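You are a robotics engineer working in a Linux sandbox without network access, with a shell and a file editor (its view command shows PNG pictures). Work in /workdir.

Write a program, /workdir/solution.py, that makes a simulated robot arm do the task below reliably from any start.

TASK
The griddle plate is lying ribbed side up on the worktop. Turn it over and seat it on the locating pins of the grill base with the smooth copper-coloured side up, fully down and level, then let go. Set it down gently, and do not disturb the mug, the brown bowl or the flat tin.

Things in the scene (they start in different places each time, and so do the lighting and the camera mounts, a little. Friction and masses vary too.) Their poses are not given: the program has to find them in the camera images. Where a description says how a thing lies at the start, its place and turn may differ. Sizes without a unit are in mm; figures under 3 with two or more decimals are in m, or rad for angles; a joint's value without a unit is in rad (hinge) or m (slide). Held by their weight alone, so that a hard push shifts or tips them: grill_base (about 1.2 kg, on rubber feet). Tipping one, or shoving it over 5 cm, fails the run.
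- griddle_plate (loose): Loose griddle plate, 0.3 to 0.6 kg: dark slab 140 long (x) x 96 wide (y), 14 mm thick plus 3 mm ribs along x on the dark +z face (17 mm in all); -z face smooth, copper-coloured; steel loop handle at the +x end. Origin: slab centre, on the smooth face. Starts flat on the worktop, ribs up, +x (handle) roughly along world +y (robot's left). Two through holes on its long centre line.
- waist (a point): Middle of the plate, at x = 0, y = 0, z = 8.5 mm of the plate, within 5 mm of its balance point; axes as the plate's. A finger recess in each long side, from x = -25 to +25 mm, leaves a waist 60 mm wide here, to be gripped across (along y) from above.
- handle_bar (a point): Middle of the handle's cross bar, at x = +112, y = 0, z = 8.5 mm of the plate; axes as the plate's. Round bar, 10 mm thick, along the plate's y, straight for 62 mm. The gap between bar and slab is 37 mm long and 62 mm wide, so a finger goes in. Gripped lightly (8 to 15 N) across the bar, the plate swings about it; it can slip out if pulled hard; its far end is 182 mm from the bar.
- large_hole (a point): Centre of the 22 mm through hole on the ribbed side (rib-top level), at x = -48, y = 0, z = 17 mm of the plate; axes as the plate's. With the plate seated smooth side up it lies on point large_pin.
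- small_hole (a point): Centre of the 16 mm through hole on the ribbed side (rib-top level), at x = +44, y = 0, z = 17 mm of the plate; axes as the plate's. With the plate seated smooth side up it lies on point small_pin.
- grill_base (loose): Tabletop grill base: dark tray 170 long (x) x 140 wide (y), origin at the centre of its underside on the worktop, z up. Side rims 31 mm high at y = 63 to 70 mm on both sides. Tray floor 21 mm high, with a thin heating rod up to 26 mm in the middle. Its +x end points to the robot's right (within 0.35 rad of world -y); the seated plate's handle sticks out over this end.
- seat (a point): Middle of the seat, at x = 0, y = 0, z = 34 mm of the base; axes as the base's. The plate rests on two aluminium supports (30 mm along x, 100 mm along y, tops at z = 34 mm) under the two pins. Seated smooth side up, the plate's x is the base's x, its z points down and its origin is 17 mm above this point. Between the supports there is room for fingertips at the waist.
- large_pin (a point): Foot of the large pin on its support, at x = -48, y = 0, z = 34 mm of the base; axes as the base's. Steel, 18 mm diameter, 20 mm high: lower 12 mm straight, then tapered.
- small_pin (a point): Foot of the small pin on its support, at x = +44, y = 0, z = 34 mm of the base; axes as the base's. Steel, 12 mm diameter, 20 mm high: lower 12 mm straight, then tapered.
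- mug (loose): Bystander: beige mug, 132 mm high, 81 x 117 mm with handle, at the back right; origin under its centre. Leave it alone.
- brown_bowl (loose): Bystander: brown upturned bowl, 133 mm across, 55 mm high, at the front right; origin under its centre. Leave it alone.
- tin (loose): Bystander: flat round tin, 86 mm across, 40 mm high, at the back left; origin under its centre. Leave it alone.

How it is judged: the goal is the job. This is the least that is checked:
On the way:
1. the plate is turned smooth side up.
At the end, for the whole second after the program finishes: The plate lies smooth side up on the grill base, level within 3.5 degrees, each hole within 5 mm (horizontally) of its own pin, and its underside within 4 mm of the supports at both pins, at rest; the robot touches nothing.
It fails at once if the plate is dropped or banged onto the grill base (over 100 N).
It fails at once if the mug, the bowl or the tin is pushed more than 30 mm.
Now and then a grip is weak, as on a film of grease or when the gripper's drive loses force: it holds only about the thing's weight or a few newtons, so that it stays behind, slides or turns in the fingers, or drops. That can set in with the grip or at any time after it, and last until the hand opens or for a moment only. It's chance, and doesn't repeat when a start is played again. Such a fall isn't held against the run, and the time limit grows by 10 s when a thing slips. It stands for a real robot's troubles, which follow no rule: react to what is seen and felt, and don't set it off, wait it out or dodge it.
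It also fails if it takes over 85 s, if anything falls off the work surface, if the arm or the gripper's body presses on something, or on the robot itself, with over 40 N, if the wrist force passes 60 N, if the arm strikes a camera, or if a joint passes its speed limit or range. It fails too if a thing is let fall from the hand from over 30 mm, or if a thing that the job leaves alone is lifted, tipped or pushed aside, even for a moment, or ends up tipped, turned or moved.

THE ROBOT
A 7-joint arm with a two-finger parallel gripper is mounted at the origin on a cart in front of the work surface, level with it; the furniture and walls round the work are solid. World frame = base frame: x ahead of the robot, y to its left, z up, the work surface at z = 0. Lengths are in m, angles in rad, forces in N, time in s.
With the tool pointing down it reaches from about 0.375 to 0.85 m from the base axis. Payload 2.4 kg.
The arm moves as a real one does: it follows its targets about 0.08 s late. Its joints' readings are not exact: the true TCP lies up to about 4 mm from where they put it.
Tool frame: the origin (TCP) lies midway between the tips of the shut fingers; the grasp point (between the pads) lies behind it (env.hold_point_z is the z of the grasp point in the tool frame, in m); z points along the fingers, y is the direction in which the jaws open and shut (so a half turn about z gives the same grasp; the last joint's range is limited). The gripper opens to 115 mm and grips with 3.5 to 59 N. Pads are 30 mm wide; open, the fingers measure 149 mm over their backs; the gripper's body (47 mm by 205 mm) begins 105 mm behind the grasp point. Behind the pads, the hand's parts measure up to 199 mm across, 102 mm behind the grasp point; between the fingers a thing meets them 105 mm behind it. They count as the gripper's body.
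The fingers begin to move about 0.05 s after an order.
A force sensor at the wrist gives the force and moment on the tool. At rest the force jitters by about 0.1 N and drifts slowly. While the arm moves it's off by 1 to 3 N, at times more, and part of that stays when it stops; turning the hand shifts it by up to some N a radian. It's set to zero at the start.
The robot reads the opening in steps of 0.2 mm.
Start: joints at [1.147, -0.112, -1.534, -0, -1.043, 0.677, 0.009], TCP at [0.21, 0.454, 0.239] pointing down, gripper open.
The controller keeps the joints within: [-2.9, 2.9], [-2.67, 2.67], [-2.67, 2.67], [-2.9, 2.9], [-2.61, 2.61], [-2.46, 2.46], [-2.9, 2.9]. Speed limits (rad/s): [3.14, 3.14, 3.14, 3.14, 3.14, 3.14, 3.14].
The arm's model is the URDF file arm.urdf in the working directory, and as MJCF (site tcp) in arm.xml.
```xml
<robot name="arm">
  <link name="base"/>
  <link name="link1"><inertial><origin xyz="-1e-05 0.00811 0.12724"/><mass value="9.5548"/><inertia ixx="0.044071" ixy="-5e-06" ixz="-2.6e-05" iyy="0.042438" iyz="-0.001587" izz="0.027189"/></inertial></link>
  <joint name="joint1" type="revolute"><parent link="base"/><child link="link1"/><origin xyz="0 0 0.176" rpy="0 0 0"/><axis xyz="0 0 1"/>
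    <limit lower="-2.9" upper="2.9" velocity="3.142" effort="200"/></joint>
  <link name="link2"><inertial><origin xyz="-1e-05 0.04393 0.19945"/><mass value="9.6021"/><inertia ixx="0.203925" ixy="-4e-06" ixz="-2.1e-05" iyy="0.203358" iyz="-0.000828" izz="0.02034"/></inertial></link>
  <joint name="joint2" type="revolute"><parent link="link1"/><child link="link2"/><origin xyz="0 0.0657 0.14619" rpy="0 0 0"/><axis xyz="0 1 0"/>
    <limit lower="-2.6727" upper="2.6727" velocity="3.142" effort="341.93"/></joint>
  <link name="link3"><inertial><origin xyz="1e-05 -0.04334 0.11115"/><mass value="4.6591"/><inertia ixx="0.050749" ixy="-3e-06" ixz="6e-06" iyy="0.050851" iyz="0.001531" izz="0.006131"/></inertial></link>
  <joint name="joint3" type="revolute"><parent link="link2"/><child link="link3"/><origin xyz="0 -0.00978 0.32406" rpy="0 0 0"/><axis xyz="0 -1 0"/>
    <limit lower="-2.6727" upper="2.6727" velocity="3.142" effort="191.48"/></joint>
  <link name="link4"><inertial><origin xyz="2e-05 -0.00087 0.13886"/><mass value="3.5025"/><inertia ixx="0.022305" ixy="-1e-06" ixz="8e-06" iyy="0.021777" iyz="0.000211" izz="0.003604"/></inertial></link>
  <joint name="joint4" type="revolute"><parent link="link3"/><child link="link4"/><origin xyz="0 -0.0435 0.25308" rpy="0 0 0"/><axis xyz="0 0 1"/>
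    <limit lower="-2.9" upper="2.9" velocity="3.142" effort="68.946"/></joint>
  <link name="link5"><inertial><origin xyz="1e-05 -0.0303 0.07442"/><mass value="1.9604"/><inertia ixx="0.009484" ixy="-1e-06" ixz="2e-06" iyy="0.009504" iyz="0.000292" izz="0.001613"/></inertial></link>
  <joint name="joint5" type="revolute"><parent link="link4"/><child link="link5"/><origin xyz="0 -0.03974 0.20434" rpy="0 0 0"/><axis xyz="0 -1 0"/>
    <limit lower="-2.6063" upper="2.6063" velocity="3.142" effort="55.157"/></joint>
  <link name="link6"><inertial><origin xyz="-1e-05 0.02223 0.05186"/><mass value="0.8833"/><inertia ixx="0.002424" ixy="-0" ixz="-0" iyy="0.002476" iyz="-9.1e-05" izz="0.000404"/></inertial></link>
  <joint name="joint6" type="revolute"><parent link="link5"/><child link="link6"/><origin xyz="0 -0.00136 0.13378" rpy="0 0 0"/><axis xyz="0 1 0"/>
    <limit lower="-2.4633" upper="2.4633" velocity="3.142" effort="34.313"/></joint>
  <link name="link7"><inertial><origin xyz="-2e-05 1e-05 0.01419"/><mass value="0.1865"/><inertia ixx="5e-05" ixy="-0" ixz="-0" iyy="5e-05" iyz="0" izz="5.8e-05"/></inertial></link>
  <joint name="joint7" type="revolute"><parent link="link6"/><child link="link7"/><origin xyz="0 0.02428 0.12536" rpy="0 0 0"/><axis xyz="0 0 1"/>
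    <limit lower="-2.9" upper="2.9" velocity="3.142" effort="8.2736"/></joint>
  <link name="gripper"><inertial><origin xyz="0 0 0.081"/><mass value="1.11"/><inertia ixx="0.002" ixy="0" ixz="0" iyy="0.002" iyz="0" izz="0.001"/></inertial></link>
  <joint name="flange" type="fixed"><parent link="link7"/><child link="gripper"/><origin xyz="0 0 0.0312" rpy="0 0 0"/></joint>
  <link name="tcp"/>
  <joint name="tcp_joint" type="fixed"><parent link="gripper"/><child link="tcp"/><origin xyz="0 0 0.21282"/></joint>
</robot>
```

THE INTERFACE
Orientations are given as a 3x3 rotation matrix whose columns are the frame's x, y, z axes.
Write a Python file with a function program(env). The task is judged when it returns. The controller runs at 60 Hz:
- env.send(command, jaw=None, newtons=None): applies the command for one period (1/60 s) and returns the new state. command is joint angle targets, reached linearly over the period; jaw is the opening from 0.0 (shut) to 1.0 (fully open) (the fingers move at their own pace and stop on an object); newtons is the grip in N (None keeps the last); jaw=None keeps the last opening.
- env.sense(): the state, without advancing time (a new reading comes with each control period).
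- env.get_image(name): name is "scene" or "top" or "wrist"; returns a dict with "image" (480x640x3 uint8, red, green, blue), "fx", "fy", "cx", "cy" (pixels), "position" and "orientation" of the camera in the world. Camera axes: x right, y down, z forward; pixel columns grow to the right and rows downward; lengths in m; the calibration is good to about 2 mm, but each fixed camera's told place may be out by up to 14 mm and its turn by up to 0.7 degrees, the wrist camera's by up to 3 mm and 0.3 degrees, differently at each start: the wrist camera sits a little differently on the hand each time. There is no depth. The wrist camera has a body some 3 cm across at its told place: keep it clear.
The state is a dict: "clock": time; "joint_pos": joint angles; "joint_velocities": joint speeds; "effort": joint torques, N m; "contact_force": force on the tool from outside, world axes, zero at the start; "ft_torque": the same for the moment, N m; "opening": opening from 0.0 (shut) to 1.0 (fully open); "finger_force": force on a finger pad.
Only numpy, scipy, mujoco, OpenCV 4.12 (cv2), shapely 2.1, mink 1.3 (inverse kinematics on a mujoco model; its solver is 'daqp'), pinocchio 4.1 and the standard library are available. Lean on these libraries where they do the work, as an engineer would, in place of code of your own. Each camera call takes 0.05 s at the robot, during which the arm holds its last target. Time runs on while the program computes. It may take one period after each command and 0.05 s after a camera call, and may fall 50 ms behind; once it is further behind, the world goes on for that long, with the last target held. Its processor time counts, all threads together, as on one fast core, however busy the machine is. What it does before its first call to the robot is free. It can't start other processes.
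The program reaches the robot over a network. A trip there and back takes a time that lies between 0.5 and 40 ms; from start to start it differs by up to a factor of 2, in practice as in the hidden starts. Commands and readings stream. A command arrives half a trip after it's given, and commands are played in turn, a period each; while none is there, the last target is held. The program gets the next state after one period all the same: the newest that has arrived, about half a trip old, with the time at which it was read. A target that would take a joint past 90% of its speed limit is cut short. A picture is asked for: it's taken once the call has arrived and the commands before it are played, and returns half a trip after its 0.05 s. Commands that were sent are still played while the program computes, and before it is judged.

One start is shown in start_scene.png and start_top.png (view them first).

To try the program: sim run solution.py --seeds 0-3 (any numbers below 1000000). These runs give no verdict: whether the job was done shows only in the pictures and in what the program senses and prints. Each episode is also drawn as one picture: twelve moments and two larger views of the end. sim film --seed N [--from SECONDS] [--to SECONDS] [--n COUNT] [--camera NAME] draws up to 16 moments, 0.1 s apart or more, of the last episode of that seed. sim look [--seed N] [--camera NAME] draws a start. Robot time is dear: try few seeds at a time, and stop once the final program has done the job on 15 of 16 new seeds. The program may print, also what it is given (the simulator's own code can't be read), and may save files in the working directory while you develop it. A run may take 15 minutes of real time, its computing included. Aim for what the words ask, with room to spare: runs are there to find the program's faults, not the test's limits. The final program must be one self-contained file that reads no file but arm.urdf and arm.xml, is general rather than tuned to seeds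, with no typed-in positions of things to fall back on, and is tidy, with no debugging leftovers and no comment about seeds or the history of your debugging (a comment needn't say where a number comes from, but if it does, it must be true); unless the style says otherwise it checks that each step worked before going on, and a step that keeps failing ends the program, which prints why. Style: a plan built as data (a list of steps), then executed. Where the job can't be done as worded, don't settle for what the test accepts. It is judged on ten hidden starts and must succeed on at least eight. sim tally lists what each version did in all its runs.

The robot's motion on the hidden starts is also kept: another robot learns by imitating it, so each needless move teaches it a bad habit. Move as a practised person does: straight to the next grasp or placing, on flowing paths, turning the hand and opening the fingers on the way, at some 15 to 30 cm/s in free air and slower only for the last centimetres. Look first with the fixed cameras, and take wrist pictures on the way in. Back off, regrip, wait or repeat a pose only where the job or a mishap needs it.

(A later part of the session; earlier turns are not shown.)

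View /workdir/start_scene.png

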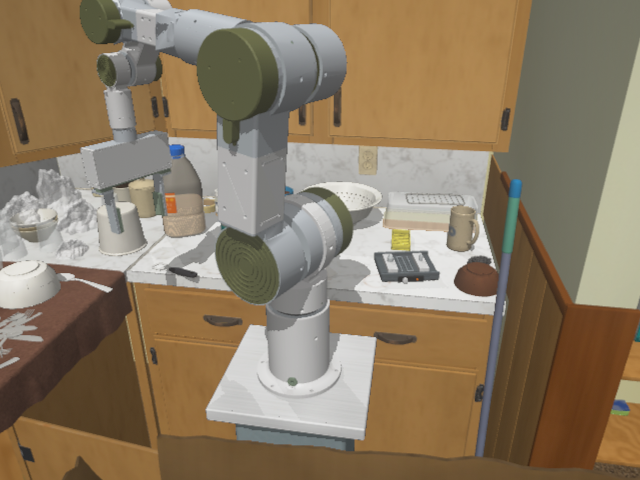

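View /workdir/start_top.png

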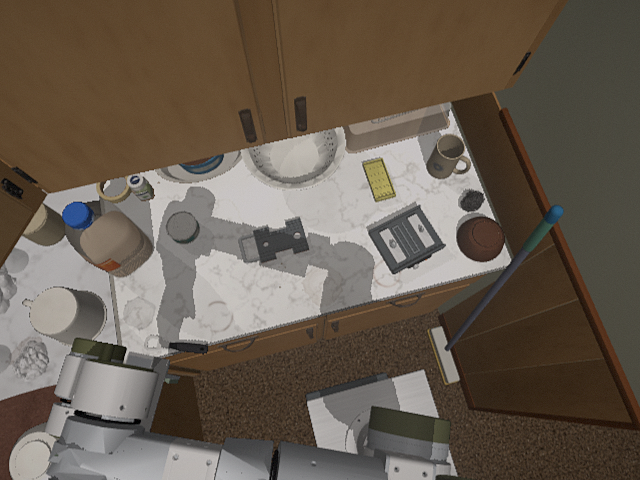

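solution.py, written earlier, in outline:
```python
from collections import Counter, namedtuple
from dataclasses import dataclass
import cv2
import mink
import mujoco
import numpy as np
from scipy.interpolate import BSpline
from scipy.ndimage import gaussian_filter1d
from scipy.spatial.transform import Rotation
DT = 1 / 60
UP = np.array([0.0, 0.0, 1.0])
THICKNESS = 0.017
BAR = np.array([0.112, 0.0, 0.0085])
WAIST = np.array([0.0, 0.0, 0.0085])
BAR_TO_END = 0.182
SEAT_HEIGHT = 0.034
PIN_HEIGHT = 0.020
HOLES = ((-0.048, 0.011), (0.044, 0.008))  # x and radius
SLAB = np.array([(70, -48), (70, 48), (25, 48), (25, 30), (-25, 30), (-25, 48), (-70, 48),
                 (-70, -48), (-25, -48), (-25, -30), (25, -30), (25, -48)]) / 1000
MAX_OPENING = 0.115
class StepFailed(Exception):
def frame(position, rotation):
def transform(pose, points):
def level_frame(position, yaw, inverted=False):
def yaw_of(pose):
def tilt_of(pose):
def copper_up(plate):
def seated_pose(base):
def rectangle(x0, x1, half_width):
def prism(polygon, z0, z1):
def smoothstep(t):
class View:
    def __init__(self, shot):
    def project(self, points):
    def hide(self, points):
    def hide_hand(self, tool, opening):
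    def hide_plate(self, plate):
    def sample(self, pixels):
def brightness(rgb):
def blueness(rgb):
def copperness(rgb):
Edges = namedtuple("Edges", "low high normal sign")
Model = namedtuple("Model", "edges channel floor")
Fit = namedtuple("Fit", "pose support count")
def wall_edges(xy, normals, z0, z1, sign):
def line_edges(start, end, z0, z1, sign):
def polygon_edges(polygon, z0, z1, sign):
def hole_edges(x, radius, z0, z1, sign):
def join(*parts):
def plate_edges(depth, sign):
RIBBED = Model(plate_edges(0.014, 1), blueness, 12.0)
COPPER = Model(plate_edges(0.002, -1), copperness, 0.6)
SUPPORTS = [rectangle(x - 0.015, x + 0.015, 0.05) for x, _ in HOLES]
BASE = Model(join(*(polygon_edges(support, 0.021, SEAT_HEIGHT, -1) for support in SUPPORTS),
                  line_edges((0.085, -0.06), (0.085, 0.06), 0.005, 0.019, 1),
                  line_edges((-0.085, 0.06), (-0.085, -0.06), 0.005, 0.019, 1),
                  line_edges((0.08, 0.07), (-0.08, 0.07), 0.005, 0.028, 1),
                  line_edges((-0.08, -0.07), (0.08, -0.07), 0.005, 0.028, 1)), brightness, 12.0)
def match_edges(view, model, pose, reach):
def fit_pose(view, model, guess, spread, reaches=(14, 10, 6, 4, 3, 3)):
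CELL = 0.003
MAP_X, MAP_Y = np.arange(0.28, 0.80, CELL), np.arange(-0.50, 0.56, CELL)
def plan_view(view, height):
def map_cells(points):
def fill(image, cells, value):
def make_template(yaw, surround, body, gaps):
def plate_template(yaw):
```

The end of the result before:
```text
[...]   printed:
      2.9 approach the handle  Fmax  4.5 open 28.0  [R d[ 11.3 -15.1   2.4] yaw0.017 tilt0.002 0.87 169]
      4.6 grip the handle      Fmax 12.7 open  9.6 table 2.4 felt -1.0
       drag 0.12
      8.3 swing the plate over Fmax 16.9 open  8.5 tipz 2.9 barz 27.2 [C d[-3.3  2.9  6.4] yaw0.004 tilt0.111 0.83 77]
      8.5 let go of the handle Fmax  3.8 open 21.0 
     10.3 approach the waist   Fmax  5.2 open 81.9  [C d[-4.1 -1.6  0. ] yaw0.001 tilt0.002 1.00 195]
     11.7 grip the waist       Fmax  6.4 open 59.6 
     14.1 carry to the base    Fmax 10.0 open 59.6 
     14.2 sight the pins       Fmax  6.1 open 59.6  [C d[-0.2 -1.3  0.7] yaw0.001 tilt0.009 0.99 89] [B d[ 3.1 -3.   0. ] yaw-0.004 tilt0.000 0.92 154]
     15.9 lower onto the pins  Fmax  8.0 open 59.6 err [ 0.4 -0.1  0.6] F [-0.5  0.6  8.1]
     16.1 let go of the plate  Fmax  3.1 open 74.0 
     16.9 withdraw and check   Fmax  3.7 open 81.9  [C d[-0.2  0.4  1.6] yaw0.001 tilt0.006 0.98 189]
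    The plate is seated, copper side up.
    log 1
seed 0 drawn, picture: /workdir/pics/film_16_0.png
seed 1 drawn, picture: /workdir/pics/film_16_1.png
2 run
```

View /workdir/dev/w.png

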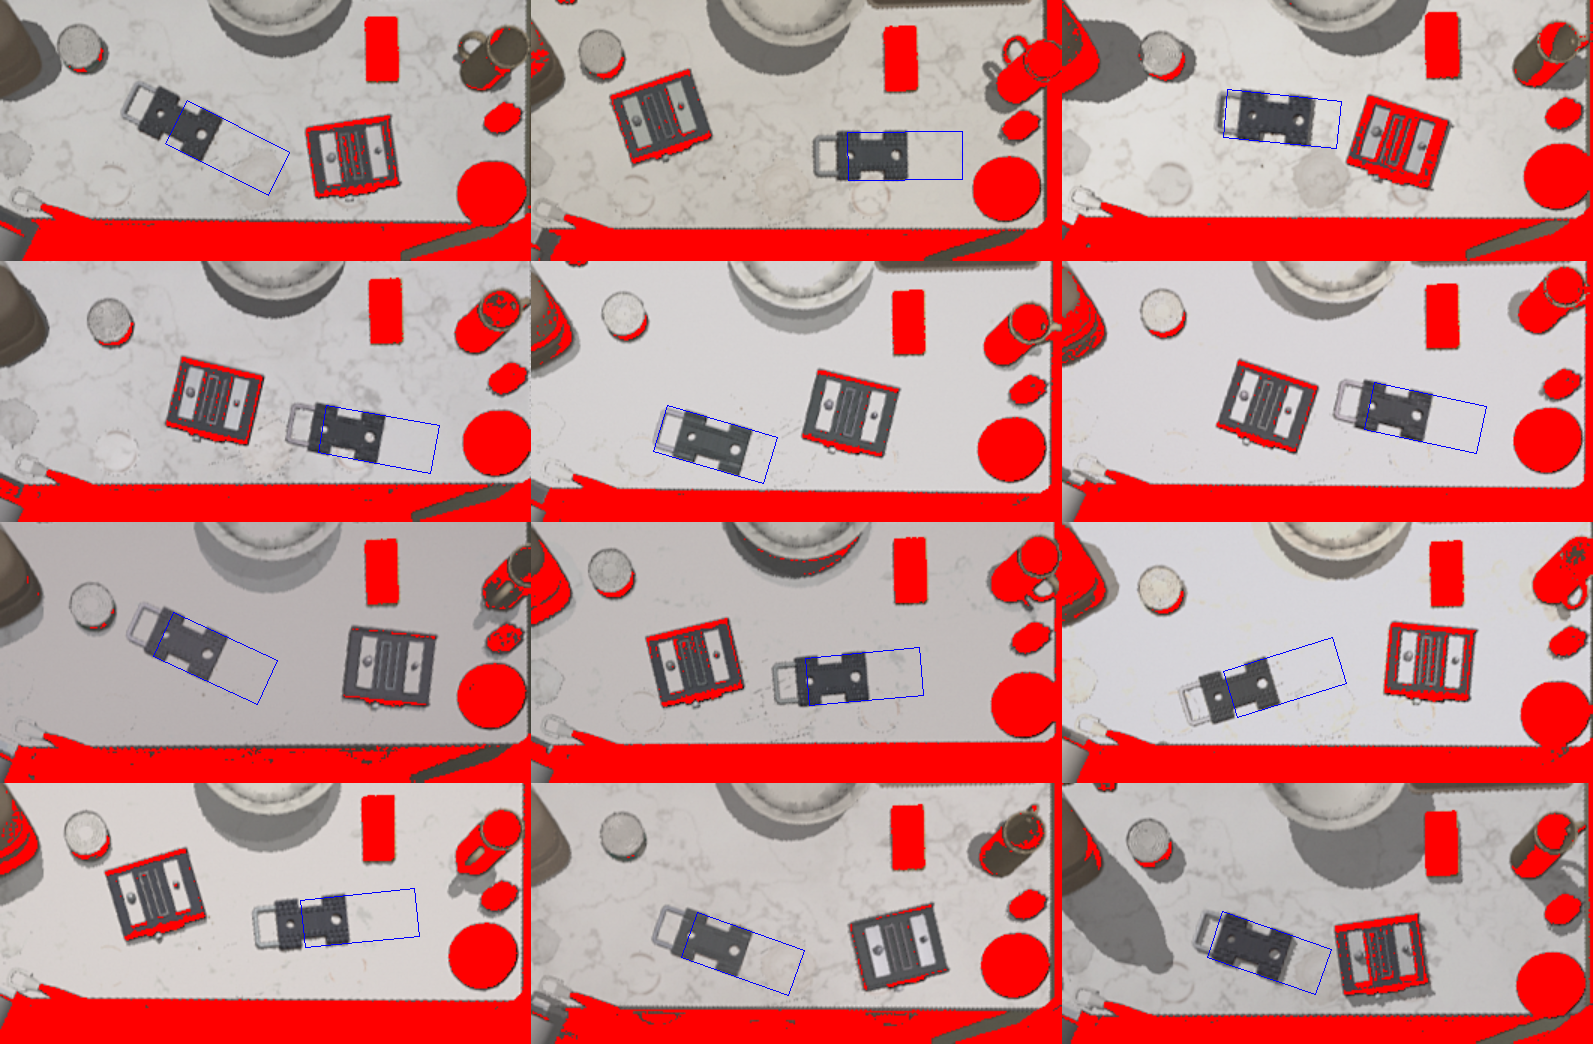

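```bash
cd /workdir; python -c "import matplotlib" ; cat > dev/tr.py <<'E'
import sys,pickle,numpy as np
L=pickle.load(open('dev/logs/%03d.pkl'%int(sys.argv[1]),'rb')); a=0
for n,b in L['steps']:
    if sys.argv[2] in n:
        print(n)
        for s,h,t in L['states'][a:b+int(sys.argv[4]) if len(sys.argv)>4 else b][::int(sys.argv[3])]:
            print('%.2f'%s['clock'],(t[:3,3]*1e3).round(1),((t[:3,3]-h[:3])*1e3).round(1),'roll %.0f'%np.degrees(h[5]),s['contact_force'].round(1),'%.1f %.1f'%(s['opening']*115,s['finger_force']))
    a=b
E
python dev/tr.py 1 swing 5; python dev/tr.py 0 lower 2 16 | tail -32;python dev/tr.py 1 lower 2 16 | tail -22
```

```text
swing the plate over
4.64 [499.4 -24.6   1.4] [ 0.9  0.5 -1.4] roll -0 [-2.3  0.6  7.4] 9.6 12.9
4.72 [499.4 -24.6   1.5] [ 0.9  0.4 -3.7] roll -1 [-2.3 -0.5  6.9] 9.6 12.9
4.81 [499.3 -24.5   1.5] [ 0.9  0.3 -9.8] roll -3 [-2.6 -1.2  8.9] 9.8 12.9
4.89 [497.5 -23.8   2.5] [ -0.9   0.8 -18.7] roll -6 [-1.  -1.7 -4.2] 9.6 9.0
4.97 [494.7 -22.5   9.2] [ -3.7   1.9 -25.4] roll -10 [-2.6 -1.6 -3. ] 9.8 9.0
5.06 [496.2 -22.8  21.8] [ -2.2   1.7 -27.1] roll -14 [-3.5 -1.  -3.4] 9.6 9.0
5.14 [497.1 -24.6  37.1] [ -1.3   0.5 -26.7] roll -18 [-1.6 -3.  -3.4] 9.6 9.0
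5.22 [498.8 -26.1  53.5] [  0.3  -0.  -25.6] roll -21 [-1.4 -0.5 -3.3] 9.6 9.0
5.31 [498.6 -27.5  68.1] [  0.1   0.1 -26.9] roll -25 [-2.9 -2.2 -4.5] 9.6 9.0
5.39 [498.5 -29.   83.1] [ -0.    0.9 -28.3] roll -27 [-3.4 -2.4 -6.5] 9.6 9.0
5.47 [498.7 -31.1  98.8] [  0.    1.9 -29.4] roll -30 [-2.2 -2.1 -5.1] 9.6 9.0
5.56 [498.8 -33.9 115.1] [  0.    3.4 -30.2] roll -32 [ 0.  -2.1 -4.4] 9.6 9.0
5.64 [499.  -37.7 131.7] [  0.1   5.2 -29. ] roll -33 [-0.8 -1.1 -6.2] 9.6 9.0
5.72 [499.4 -42.9 148.1] [  0.4   5.7 -23.2] roll -34 [-2.7 -0.8 -5.9] 9.6 9.0
5.81 [500.4 -49.1 161.1] [  1.2   4.3 -15.8] roll -34 [-2.6 -2.1 -5.7] 9.6 9.0
5.89 [500.1 -53.8 169.7] [ 0.9  4.3 -9. ] roll -33 [-2.3 -1.1 -5.8] 9.6 9.0
5.97 [499.8 -56.5 173.7] [ 0.4  8.9 -5.3] roll -30 [-3.1 -0.5 -4.8] 9.6 9.0
6.06 [497.4 -60.9 175. ] [-2.2 13.8 -3. ] roll -25 [-0.3  0.8  3.1] 9.8 9.0
6.14 [498.7 -70.4 177. ] [-1.2 14.1  1.1] roll -20 [0.6 1.4 3.4] 9.6 9.0
6.22 [499.1 -80.3 177.7] [-1.  13.8  4.1] roll -14 [-1.9  1.6  5.3] 9.6 9.0
6.31 [499.3 -88.3 177.6] [-1.1 16.2  6.4] roll -9 [-2.1  1.   9.3] 9.6 9.0
6.39 [499.7 -98.1 176.7] [-0.9 18.1  8.2] roll -4 [-4.   2.  12.9] 9.6 9.0
6.47 [ 500.4 -109.4  174.4] [-0.5 18.4  8. ] roll -1 [-2.8 -0.6 10.7] 9.6 9.0
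6.56 [ 501.1 -119.6  172.2] [-0.1 20.4  7.9] roll -0 [-4.1  2.5 12.3] 9.8 9.0
6.64 [ 501.9 -130.9  170.1] [ 0.3 25.6  9.9] roll -0 [-3.2  0.1 11.3] 9.8 9.0
6.72 [ 502.3 -144.2  167.9] [ 0.3 29.6 13.5] roll 0 [-3.6 -1.1 14.2] 9.8 9.0
6.81 [ 502.5 -163.3  161.3] [ 0.1 27.3 14.1] roll 0 [-3.  -3.   9.8] 9.6 9.0
6.89 [ 502.9 -181.7  154.3] [ 0.1 24.9 16. ] roll 0 [-2.4 -5.9 11.6] 9.6 9.0
6.97 [ 503.4 -199.8  146.2] [ 0.2 22.  18.2] roll 0 [-4.6 -6.2 13.1] 9.6 9.0
7.06 [ 503.9 -216.7  136.7] [ 0.4 19.1 20.4] roll 0 [-3.6 -9.5 11.9] 9.6 9.0
7.14 [ 504.3 -232.4  125.5] [ 0.6 16.  22.5] roll 0 [-4.3 -9.3 12.1] 9.6 9.0
7.22 [ 505.  -244.9  111.9] [ 1.  14.5 23.5] roll 0 [-2.2 -8.7  3.5] 9.6 9.0
7.31 [ 503.6 -254.4   96.5] [-0.7 14.1 24.1] roll 0 [-3.4 -5.2  1. ] 9.4 8.9
7.39 [ 504.4 -264.5   82.2] [-0.  10.8 26.7] roll 0 [-3.3 -4.6  0. ] 9.2 8.8
7.47 [ 505.8 -272.8   66.1] [ 1.3  7.2 28. ] roll 0 [-1.7 -4.4  2. ] 9.0 8.7
7.56 [ 505.5 -278.1   48.2] [ 0.9  4.5 24.4] roll 0 [-2.9 -4.  -1.4] 8.7 8.9
7.64 [ 504.9 -281.1   30.7] [ 0.3  2.4 16.4] roll 0 [-2.9 -3.8 -1.7] 8.5 9.0
7.72 [ 503.5 -281.6   17.4] [-1.1  2.1  7.6] roll 0 [-1.4 -3.1 -2.3] 8.5 9.1
7.81 [ 503.3 -281.8   10.5] [-1.3  2.   2.3] roll 0 [-2.1 -1.8 -2. ] 8.5 9.0
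7.89 [ 503.8 -282.1    8.7] [-0.8  1.8  1.9] roll 0 [-2.1 -1.  -2.5] 8.5 9.0
7.97 [ 504.5 -282.2    8.2] [-0.2  1.7  2.7] roll 0 [-2.   0.2 -1.7] 8.5 9.0
8.06 [ 504.6 -282.4    6.9] [-0.   1.6  2.7] roll 0 [-3.   1.3 -2. ] 8.5 9.0
8.14 [ 504.6 -282.7    5.3] [-0.   1.3  2.4] roll 0 [-2.3  0.7 -1.9] 8.5 9.0
13.76 [ 483.6 -140.4   71.8] [ 4.4 -2.  10.8] roll -0 [ 2.6 -6.3 -2. ] 59.6 30.0
13.79 [ 483.5 -140.6   68.5] [ 4.3 -2.1  8.4] roll -0 [ 1.7 -8.1 -2.3] 59.6 30.0
13.82 [ 481.4 -140.    65.1] [ 2.2 -1.6  6. ] roll -0 [-0.2 -6.7 -4.6] 59.6 30.0
13.86 [ 478.9 -139.1   62.3] [-0.3 -0.7  4.2] roll -0 [-1.4 -5.3 -4.6] 59.6 30.0
13.89 [ 477.3 -138.4   60.3] [-1.9  0.   3.3] roll -0 [-1.3 -5.1 -4.7] 59.6 30.0
13.93 [ 477.3 -138.4   59.1] [-1.9  0.   3.1] roll -0 [-1.2 -6.  -4. ] 59.6 30.0
13.96 [ 478.3 -138.8   58.4] [-0.9 -0.4  3.4] roll -0 [-1.4 -6.  -2.7] 59.6 30.0
13.99 [ 479.6 -139.1   58. ] [ 0.4 -0.7  3.9] roll -0 [ 0.1 -5.7 -2.1] 59.6 30.0
14.03 [ 480.5 -139.3   57.4] [ 1.3 -0.9  4.3] roll -0 [ 0.6 -6.2 -3.2] 59.6 30.0
14.06 [ 480.7 -139.4   56.6] [ 1.5 -0.9  4.5] roll -0 [ 0.9 -5.  -2.7] 59.6 30.0
14.09 [ 480.4 -139.3   55.6] [ 1.2 -0.9  4.5] roll -0 [-0.  -5.6 -2.5] 59.6 30.0
14.12 [ 479.9 -139.2   54.4] [ 0.7 -0.8  4.3] roll -0 [ 0.4 -5.5 -3.1] 59.6 30.0
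14.16 [ 479.4 -139.1   53.1] [ 0.2 -0.6  4. ] roll -0 [ 0.2 -5.1 -3.2] 59.6 30.0
14.19 [ 479.1 -139.    51.9] [-0.1 -0.5  3.8] roll -0 [ 0.1 -5.8 -3.4] 59.6 30.0
14.22 [ 479.1 -138.9   50.8] [-0.1 -0.5  3.7] roll -0 [ 0.4 -5.3 -3.5] 59.6 30.0
14.26 [ 479.1 -139.    49.7] [-0.1 -0.6  3.6] roll -0 [ 0.3 -6.  -3.8] 59.6 30.0
14.29 [ 479.2 -139.    48.7] [ 0.  -0.6  3.5] roll -0 [ 0.6 -5.5 -3.2] 59.6 30.0
14.32 [ 479.3 -139.    47.7] [ 0.1 -0.6  3.4] roll -0 [ 0.5 -5.6 -3.4] 59.6 30.0
14.36 [ 479.2 -139.    46.7] [ 0.  -0.5  3.1] roll -0 [ 0.5 -5.9 -3.4] 59.6 30.0
14.39 [ 479.3 -138.9   45.8] [ 0.1 -0.5  2.9] roll -0 [ 0.4 -4.7  1.8] 59.6 30.0
14.43 [ 479.3 -138.8   45.4] [ 0.1 -0.3  3.2] roll -0 [-0.5 -4.2  2.6] 59.6 30.0
14.46 [ 479.3 -138.7   45. ] [ 0.1 -0.3  3.4] roll -0 [-0.8 -3.9  3.3] 59.6 30.0
14.49 [ 479.2 -138.5   44.4] [ 0.  -0.1  3.2] roll -0 [-0.8 -3.   3.6] 59.6 30.0
14.53 [ 479.2 -138.3   43.5] [0.  0.1 2.9] roll -0 [-0.7 -2.8  3.6] 59.6 30.0
14.56 [ 479.2 -138.3   43.4] [ 0.  -0.   0.1] roll -0 [-2.  -2.9  4. ] 59.6 30.0
14.59 [ 479.3 -138.4   43.3] [ 0.1 -0.1  0. ] roll -0 [-2.6 -2.4 11.3] 59.6 30.0
14.62 [ 479.3 -138.3   43.3] [ 0.1 -0.1 -0. ] roll -0 [-3.1 -2.8 13.9] 59.6 30.0
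14.66 [ 479.7 -138.8   43. ] [ 0.5 -0.5 -0.3] roll -0 [-0.8 -6.   1. ] 60.5 0.6
14.69 [ 480. -139.   42.] [ 0.8 -0.7 -1.4] roll -0 [ 2.2 -5.8 -1.1] 63.1 0.0
14.72 [ 478.7 -138.8   41.4] [-0.5 -0.6 -1.9] roll -0 [-0.7 -7.1 -1.4] 66.4 0.0
14.76 [ 478.5 -138.5   41.7] [-0.7 -0.2 -1.6] roll -0 [-1.6 -4.9 -0.8] 70.1 0.0
14.79 [ 480.3 -138.9   42.4] [ 1.1 -0.6 -0.9] roll -0 [ 1.3 -6.   0.3] 74.0 0.0
15.41 [572.8 283.2  47.4] [-0.2  0.1  3.2] roll 0 [ 1.3  0.9 -5.4] 59.6 30.0
15.44 [573.  283.3  46.5] [-0.   0.2  3.1] roll 0 [ 1.2  0.7 -5.1] 59.6 30.0
15.47 [573.  283.6  45.6] [0.  0.5 2.9] roll 0 [ 1.   0.9 -5.4] 59.6 30.0
15.51 [572.9 283.8  44.7] [-0.1  0.7  2.7] roll 0 [ 1.   2.1 -5.7] 59.6 30.0
15.54 [572.9 283.8  43.8] [-0.1  0.6  2.4] roll 0 [ 0.4  1.7 -5.9] 59.6 30.0
15.57 [572.9 283.5  43. ] [-0.2  0.4  2.1] roll 0 [ 0.3  1.2 -6.1] 59.6 30.0
15.61 [572.8 283.3  42.2] [-0.2  0.2  1.9] roll 0 [ 0.6  0.9 -6.3] 59.6 30.0
15.64 [572.8 283.2  41.6] [-0.2  0.1  1.8] roll 0 [ 0.2  1.  -6.2] 59.6 30.0
15.68 [572.8 283.2  41. ] [-0.2  0.1  1.7] roll 0 [ 0.3  1.5 -6. ] 59.6 30.0
15.71 [572.9 283.2  40.5] [-0.1  0.1  1.8] roll 0 [ 0.2  1.4 -6. ] 59.6 30.0
15.74 [573.  283.2  40.1] [0.  0.  1.9] roll 0 [ 0.5  2.  -6.1] 59.6 30.0
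15.78 [573.1 283.1  39.6] [ 0.1 -0.   1.9] roll 0 [ 0.8  1.6 -6.4] 59.6 30.0
15.81 [573.3 283.1  39.2] [ 0.3 -0.   2. ] roll 0 [ 0.9  1.6 -6.1] 59.6 30.0
15.84 [573.3 283.   38.6] [ 0.3 -0.1  2. ] roll 0 [ 0.7  0.9 -4.3] 59.6 30.0
15.88 [573.3 283.   38.6] [-0.  0.  0.] roll 0 [-0.4  1.1 -2.8] 59.6 30.0
15.91 [573.4 283.   38.5] [-0.  0. -0.] roll 0 [-0.1  1.4  2. ] 59.6 30.0
15.94 [573.4 283.   38.5] [-0. -0. -0.] roll 0 [-0.5  0.9  2.5] 59.6 30.0
15.97 [573.7 283.1  38.4] [ 0.3  0.  -0.1] roll 0 [-0.2  0.7 -0.3] 60.5 0.0
16.01 [574.3 283.2  38.4] [ 0.9  0.2 -0.1] roll 0 [ 1.1  1.4 -0.2] 63.1 0.0
16.04 [574.2 283.   38.4] [ 0.8 -0.1 -0.1] roll 0 [ 0.8  1.  -0.8] 66.4 0.0
16.07 [573.8 282.8  38.4] [ 0.4 -0.3 -0.2] roll 0 [-0.4  0.5 -0.5] 70.1 0.0
16.11 [574.2 283.   38.4] [ 0.8  0.  -0.1] roll 0 [ 0.5  0.6 -0.6] 74.0 0.0
Traceback (most recent call last):
  File "<string>", line 1, in <module>
    import matplotlib
ModuleNotFoundError: No module named 'matplotlib'
```

```bash
cd /workdir; cat > dev/vw.py <<'E'
import sys,pickle; sys.path.insert(0,'.')
from solution import *
def draw(v,model,pose,im):
    p,n,e,f=match_edges(v,model,pose,3)
    for a,b,c in zip(v.project(p),e,f): cv2.circle(im,tuple(np.round(a*2+.5).astype(int)),1,(0,255,0) if c and abs(b)<1.2 else (255,0,0),-1)
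def load(n):
    L=pickle.load(open('dev/logs/%03d.pkl'%int(n),'rb')); V=[]
    for d in L['views']:
        v=View.__new__(View); v.__dict__=dict(d,rgb=d['rgb'].astype('f4')); V.append(v)
    return L,V
if __name__=='__main__':
  T=[]
  for a in sys.argv[1:]:
    n,k=a.split(':'); L,V=load(n); k=int(k)%len(V); v=V[k]
    im=cv2.resize(v.rgb.astype('u1'),None,fx=2,fy=2,interpolation=cv2.INTER_CUBIC)
    for M in ('RIBBED','COPPER','BASE'):
        fs=[f for f in L['fits'] if f[0]==k and f[1]==M]
        if fs: f=max(fs,key=lambda f:f[5]); v.hidden=f[6]; draw(v,globals()[M],f[3],im)
    T.append(im[:860,200:1100])
  T+=[T[0]*0]*(len(T)%2)
  cv2.imwrite('dev/w.png',np.vstack([np.hstack(T[i:i+2]) for i in range(0,len(T),2)])[...,::-1])
E
python dev/vw.py 0:-2 0:-1 1:-2 1:-1; python -c "
import pickle,numpy as np
L=pickle.load(open('dev/logs/000.pkl','rb'))
for s,h,t in L['states']:
  if 14.3<s['clock']<14.7: print(round(s['clock'],2),round(t[2,3]*1e3,1),s['contact_force'].round(1),s['ft_torque'].round(2))"
```

View /workdir/dev/w.png

```text
14.31 48.2 [ 0.3 -5.5 -3.1] [-0.22  0.    0.05]
14.32 47.7 [ 0.5 -5.6 -3.4] [-0.22 -0.    0.05]
14.34 47.2 [ 0.5 -5.8 -3.3] [-0.22 -0.01  0.05]
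14.36 46.7 [ 0.5 -5.9 -3.4] [-0.21 -0.01  0.05]
14.38 46.2 [ 0.6 -6.  -1. ] [-0.19  0.01  0.06]
14.39 45.8 [ 0.4 -4.7  1.8] [-0.26  0.06  0.05]
14.41 45.6 [ 0.3 -4.4  2.3] [-0.17  0.15  0.03]
14.43 45.4 [-0.5 -4.2  2.6] [-0.13  0.24  0.03]
14.44 45.2 [-0.6 -3.9  2.7] [-0.1   0.28  0.03]
14.46 45.0 [-0.8 -3.9  3.3] [-0.01  0.3   0.03]
14.47 44.8 [-0.8 -3.5  3.6] [0.04 0.31 0.04]
14.49 44.4 [-0.8 -3.   3.6] [0.09 0.29 0.04]
14.51 43.9 [-0.8 -2.9  4. ] [0.11 0.27 0.04]
14.53 43.5 [-0.7 -2.8  3.6] [0.15 0.25 0.05]
14.54 43.3 [-2.  -3.2 17.3] [0.22 0.54 0.05]
14.56 43.4 [-2.  -2.9  4. ] [0.23 0.44 0.02]
14.57 43.3 [-2.3 -2.9 13.9] [0.24 0.6  0.02]
14.59 43.3 [-2.6 -2.4 11.3] [0.34 0.63 0.01]
14.61 43.3 [-3.  -2.7 14.6] [0.34 0.71 0.01]
14.62 43.3 [-3.1 -2.8 13.9] [0.33 0.72 0.01]
14.64 43.3 [-2.6 -3.3  7.7] [0.3  0.72 0.03]
14.66 43.0 [-0.8 -6.   1. ] [-0.21  0.23  0.06]
14.68 42.4 [ 2.3 -7.2 -0.8] [-0.39 -0.22  0.07]
14.69 42.0 [ 2.2 -5.8 -1.1] [-0.22 -0.19  0.03]
```

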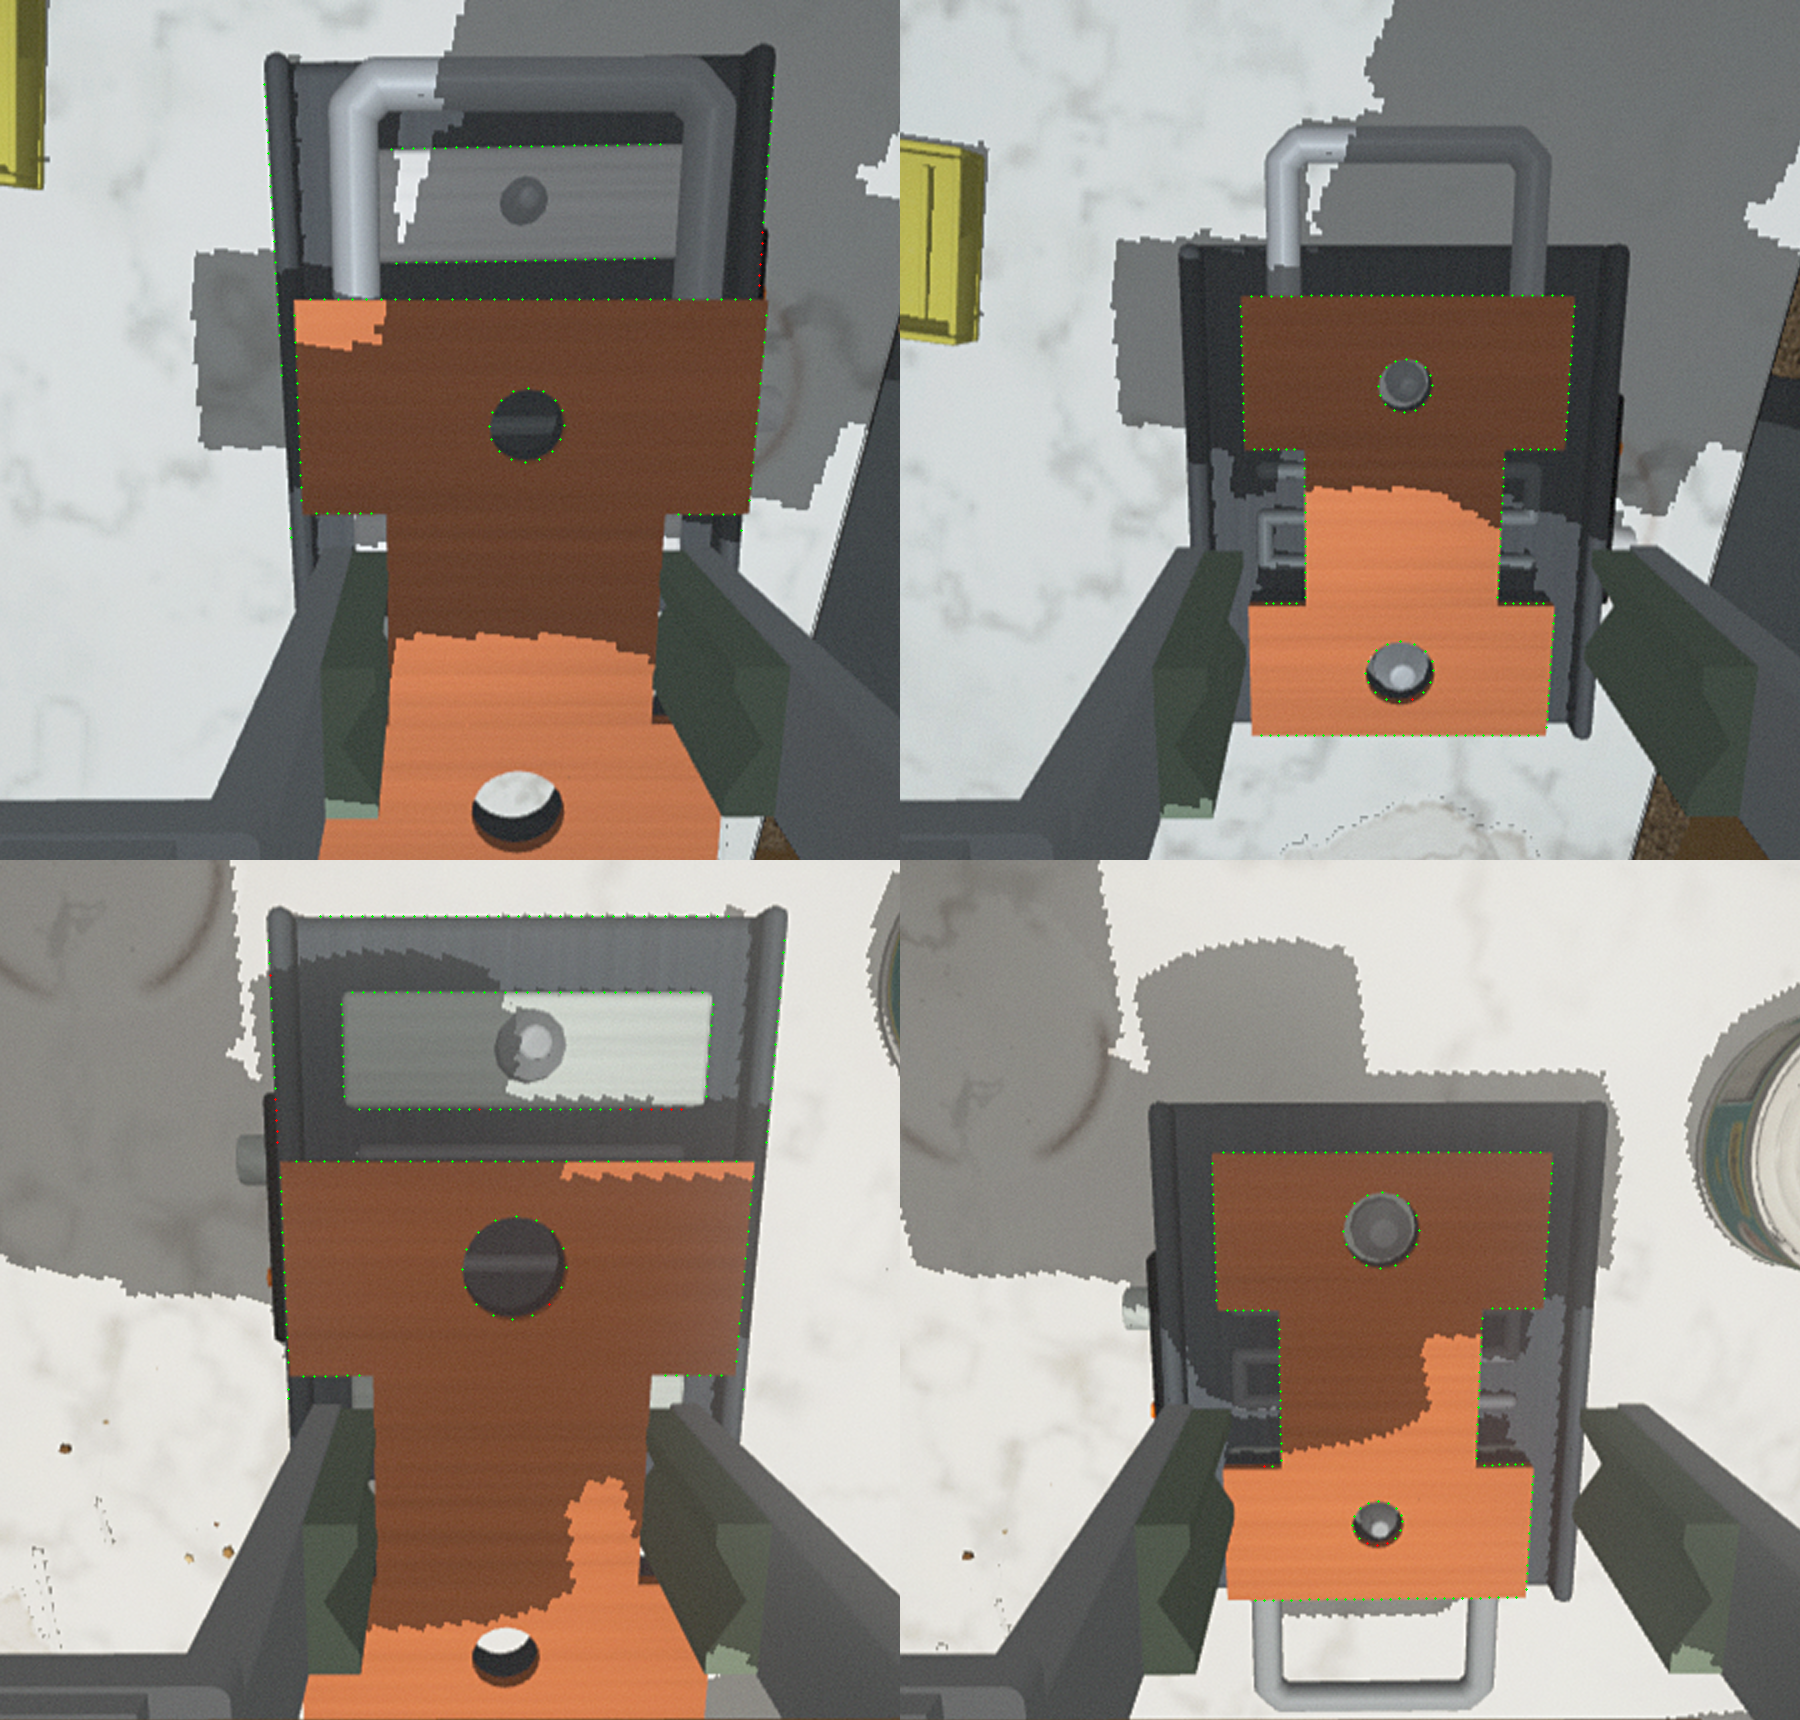

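```bash
cd /workdir; python -c "
import pickle,numpy as np
L=pickle.load(open('dev/logs/000.pkl','rb'))
for s,h,t in L['states']:
  if 12.9<s['clock']<14.0: print(round(s['clock'],2),(t[:3,3]*1e3).round(1),s['contact_force'].round(1),s['ft_torque'].round(2),round(s['finger_force'],1),round(s['opening']*115,1))
for f in L['fits'][-4:]: print(f[1],(f[3][:3,3]*1e3).round(1))
"; sim film --seed 0 --from 13 --to 14.8 --n 8 --camera wrist
```

View /workdir/pics/part_0_0.png

```text
12.91 [479.  -72.1  92.9] [ 0.2 -7.2 -4.3] [-0.35  0.03  0.06] 30.0 59.6
12.93 [478.6 -75.   92.9] [ 0.5 -8.  -3.9] [-0.35  0.02  0.06] 30.0 59.6
12.94 [478.2 -77.8  92.9] [ 0.3 -7.4 -3.6] [-0.35  0.03  0.06] 30.0 59.6
12.96 [477.8 -80.4  92.9] [ 0.5 -7.2 -2.2] [-0.34  0.03  0.06] 30.0 59.6
12.97 [477.4 -82.8  92.9] [ 1.4 -7.6 -2.7] [-0.33  0.    0.06] 30.0 59.6
13.09 [475.2 -94.3  92.9] [ 0.5 -7.3 -3.6] [-0.44  0.05  0.05] 30.0 59.6
13.11 [475.  -95.   92.8] [-0.  -7.3 -3.7] [-0.46  0.08  0.06] 30.0 59.6
13.12 [475.1 -95.4  92.9] [-0.3 -7.4 -3. ] [-0.42  0.08  0.05] 30.0 59.6
13.14 [475.2 -95.4  92.8] [ 0.2 -7.2 -3.3] [-0.34  0.07  0.04] 30.0 59.6
13.16 [475.4 -95.2  92.8] [ 0.7 -5.7 -3.2] [-0.2   0.02  0.05] 30.0 59.6
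13.18 [475.5 -95.1  92.8] [ 0.7 -4.2 -3.2] [-0.03 -0.03  0.06] 30.0 59.6
13.19 [475.6 -95.3  92.8] [ 1.1 -2.8 -3.1] [ 0.12 -0.08  0.06] 30.0 59.6
13.21 [475.5 -95.9  92.9] [ 1.4 -3.  -3. ] [ 0.17 -0.09  0.06] 30.0 59.6
13.22 [475.3 -97.1  92.8] [ 0.7 -3.3 -2.7] [ 0.12 -0.05  0.06] 30.0 59.6
13.24 [475.  -98.8  92.6] [ 0.4 -3.6 -2.8] [ 0.01 -0.01  0.06] 30.0 59.6
13.26 [ 474.6 -100.8   92.2] [ 0.2 -4.3 -1.9] [-0.12 -0.    0.06] 30.0 59.6
13.28 [ 474.3 -102.8   91.5] [-0.2 -5.  -3.5] [-0.21  0.    0.06] 30.0 59.6
13.29 [ 473.8 -104.9   90.7] [ 0.6 -6.1 -3.8] [-0.26  0.03  0.04] 30.0 59.6
13.31 [ 473.5 -106.9   89.8] [ 0.2 -6.1 -3.7] [-0.25  0.08  0.04] 30.0 59.6
13.32 [ 473.2 -108.8   88.8] [ 0.6 -6.4 -3.4] [-0.22  0.09  0.05] 27.1 59.6
13.34 [ 473.1 -110.8   88. ] [ 0.5 -5.7 -3.5] [-0.19  0.09  0.04] 25.8 59.6
13.36 [ 473.1 -112.9   87.4] [ 0.7 -5.6 -3.9] [-0.19  0.1   0.05] 25.2 59.6
13.38 [ 473.4 -115.    86.9] [-0.3 -4.3 -4. ] [-0.18  0.11  0.05] 24.9 59.6
13.39 [ 473.8 -117.2   86.4] [ 0.6 -5.2 -4.1] [-0.12  0.08  0.05] 30.0 59.6
13.41 [ 474.3 -119.4   86. ] [ 0.8 -4.8 -4.1] [-0.15  0.06  0.04] 30.0 59.6
13.43 [ 474.8 -121.8   85.6] [ 0.6 -4.8 -2.7] [-0.23  0.05  0.05] 30.0 59.6
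13.44 [ 475.5 -124.1   85.3] [-0.4 -4.8 -2.7] [-0.23  0.02  0.05] 30.0 59.6
13.46 [ 476.1 -126.3   85. ] [ 0.4 -5.3 -1.8] [-0.23 -0.01  0.05] 30.0 59.6
13.47 [ 476.8 -128.4   84.7] [-0.2 -5.4 -2.4] [-0.24 -0.04  0.06] 30.0 59.6
13.49 [ 477.3 -130.6   84.3] [-0.4 -5.8 -3.3] [-0.28 -0.03  0.05] 30.0 59.6
13.51 [ 477.8 -132.7   83.9] [ 0.6 -5.6 -3.2] [-0.31 -0.06  0.05] 30.0 59.6
13.53 [ 478.1 -134.5   83.3] [ 0.5 -5.8 -3.4] [-0.33 -0.08  0.05] 30.0 59.6
13.54 [ 478.4 -136.2   82.7] [ 1.  -6.  -3.4] [-0.37 -0.11  0.05] 30.0 59.6
13.56 [ 478.4 -137.6   82. ] [ 0.8 -7.5 -3.3] [-0.44 -0.09  0.05] 30.0 59.6
13.57 [ 478.2 -138.6   81.2] [ 1.1 -7.9 -3.5] [-0.45 -0.08  0.05] 30.0 59.6
13.59 [ 478.1 -139.3   80.4] [ 1.2 -7.6 -3.9] [-0.43 -0.05  0.05] 30.0 59.6
13.61 [ 477.8 -139.8   79.5] [ 0.3 -7.1 -3.9] [-0.4   0.    0.06] 30.0 59.6
13.62 [ 477.5 -139.9   78.6] [-0.7 -7.1 -4.6] [-0.37  0.07  0.05] 30.0 59.6
13.64 [ 477.3 -139.9   77.9] [-1.4 -6.7 -4.7] [-0.31  0.19  0.05] 30.0 59.6
13.66 [ 477.5 -139.7   77.3] [-1.5 -6.1 -4. ] [-0.21  0.25  0.05] 30.0 59.6
13.68 [ 478.1 -139.5   76.6] [-1.  -5.1 -3.1] [-0.14  0.25  0.05] 30.0 59.6
13.69 [ 479.2 -139.5   76. ] [-0.5 -4.7 -2.7] [-0.13  0.16  0.05] 30.0 59.6
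13.71 [ 480.4 -139.7   75.3] [-0.5 -5.5 -2.5] [-0.16  0.03  0.05] 30.0 59.6
13.72 [ 481.7 -139.9   74.4] [ 0.2 -5.  -2.1] [-0.17 -0.11  0.05] 30.0 59.6
13.74 [ 482.9 -140.2   73.2] [ 1.2 -5.5 -1.4] [-0.21 -0.21  0.06] 30.0 59.6
13.76 [ 483.6 -140.4   71.8] [ 2.6 -6.3 -2. ] [-0.26 -0.29  0.05] 30.0 59.6
13.78 [ 483.8 -140.6   70.2] [ 2.6 -6.9 -1.6] [-0.3  -0.31  0.05] 30.0 59.6
13.79 [ 483.5 -140.6   68.5] [ 1.7 -8.1 -2.3] [-0.33 -0.28  0.06] 30.0 59.6
13.81 [ 482.6 -140.3   66.7] [ 0.8 -7.4 -3.2] [-0.32 -0.17  0.05] 30.0 59.6
13.82 [ 481.4 -140.    65.1] [-0.2 -6.7 -4.6] [-0.27 -0.07  0.05] 30.0 59.6
13.84 [ 480.1 -139.5   63.6] [-0.7 -6.5 -3.9] [-0.21  0.04  0.05] 30.0 59.6
13.86 [ 478.9 -139.1   62.3] [-1.4 -5.3 -4.6] [-0.17  0.14  0.05] 30.0 59.6
13.88 [ 477.9 -138.7   61.2] [-1.8 -4.9 -4.9] [-0.13  0.21  0.05] 30.0 59.6
13.89 [ 477.3 -138.4   60.3] [-1.3 -5.1 -4.7] [-0.1   0.23  0.05] 30.0 59.6
13.91 [ 477.1 -138.3   59.6] [-1.5 -5.5 -4.1] [-0.12  0.21  0.05] 30.0 59.6
13.93 [ 477.3 -138.4   59.1] [-1.2 -6.  -4. ] [-0.16  0.17  0.05] 30.0 59.6
13.94 [ 477.6 -138.5   58.7] [-1.4 -5.7 -4. ] [-0.18  0.13  0.05] 30.0 59.6
13.96 [ 478.3 -138.8   58.4] [-1.4 -6.  -2.7] [-0.21  0.07  0.05] 30.0 59.6
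13.97 [ 478.9 -139.    58.2] [-0.6 -5.8 -1.7] [-0.24  0.    0.05] 30.0 59.6
13.99 [ 479.6 -139.1   58. ] [ 0.1 -5.7 -2.1] [-0.23 -0.05  0.05] 30.0 59.6
COPPER [510.7 137.3  19.6]
COPPER [475.9 -88.  109.1]
BASE [ 478.7 -138.1    3.2]
COPPER [ 478.6 -137.8   54.6]
picture: /workdir/pics/part_1_0.png
```

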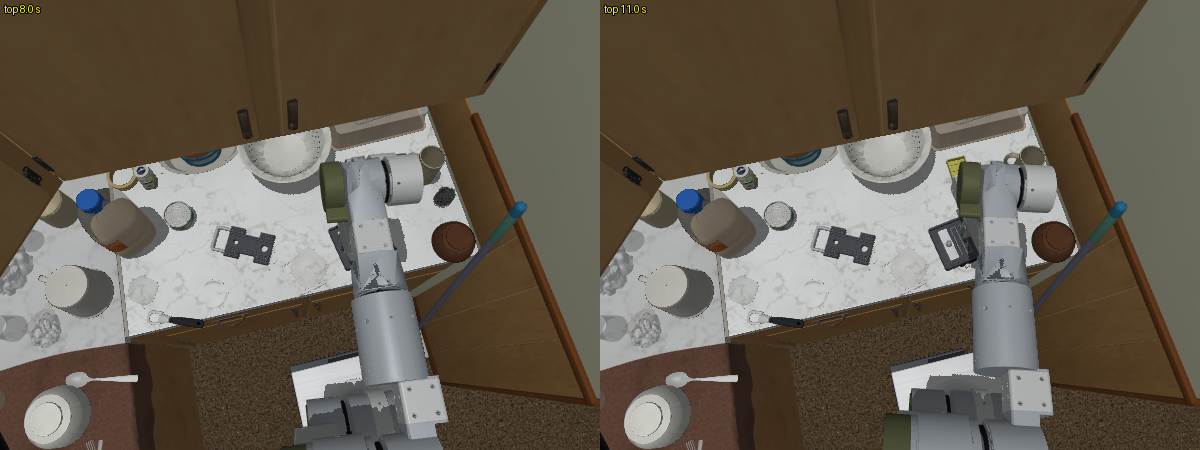

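View /workdir/pics/part_1_0.png

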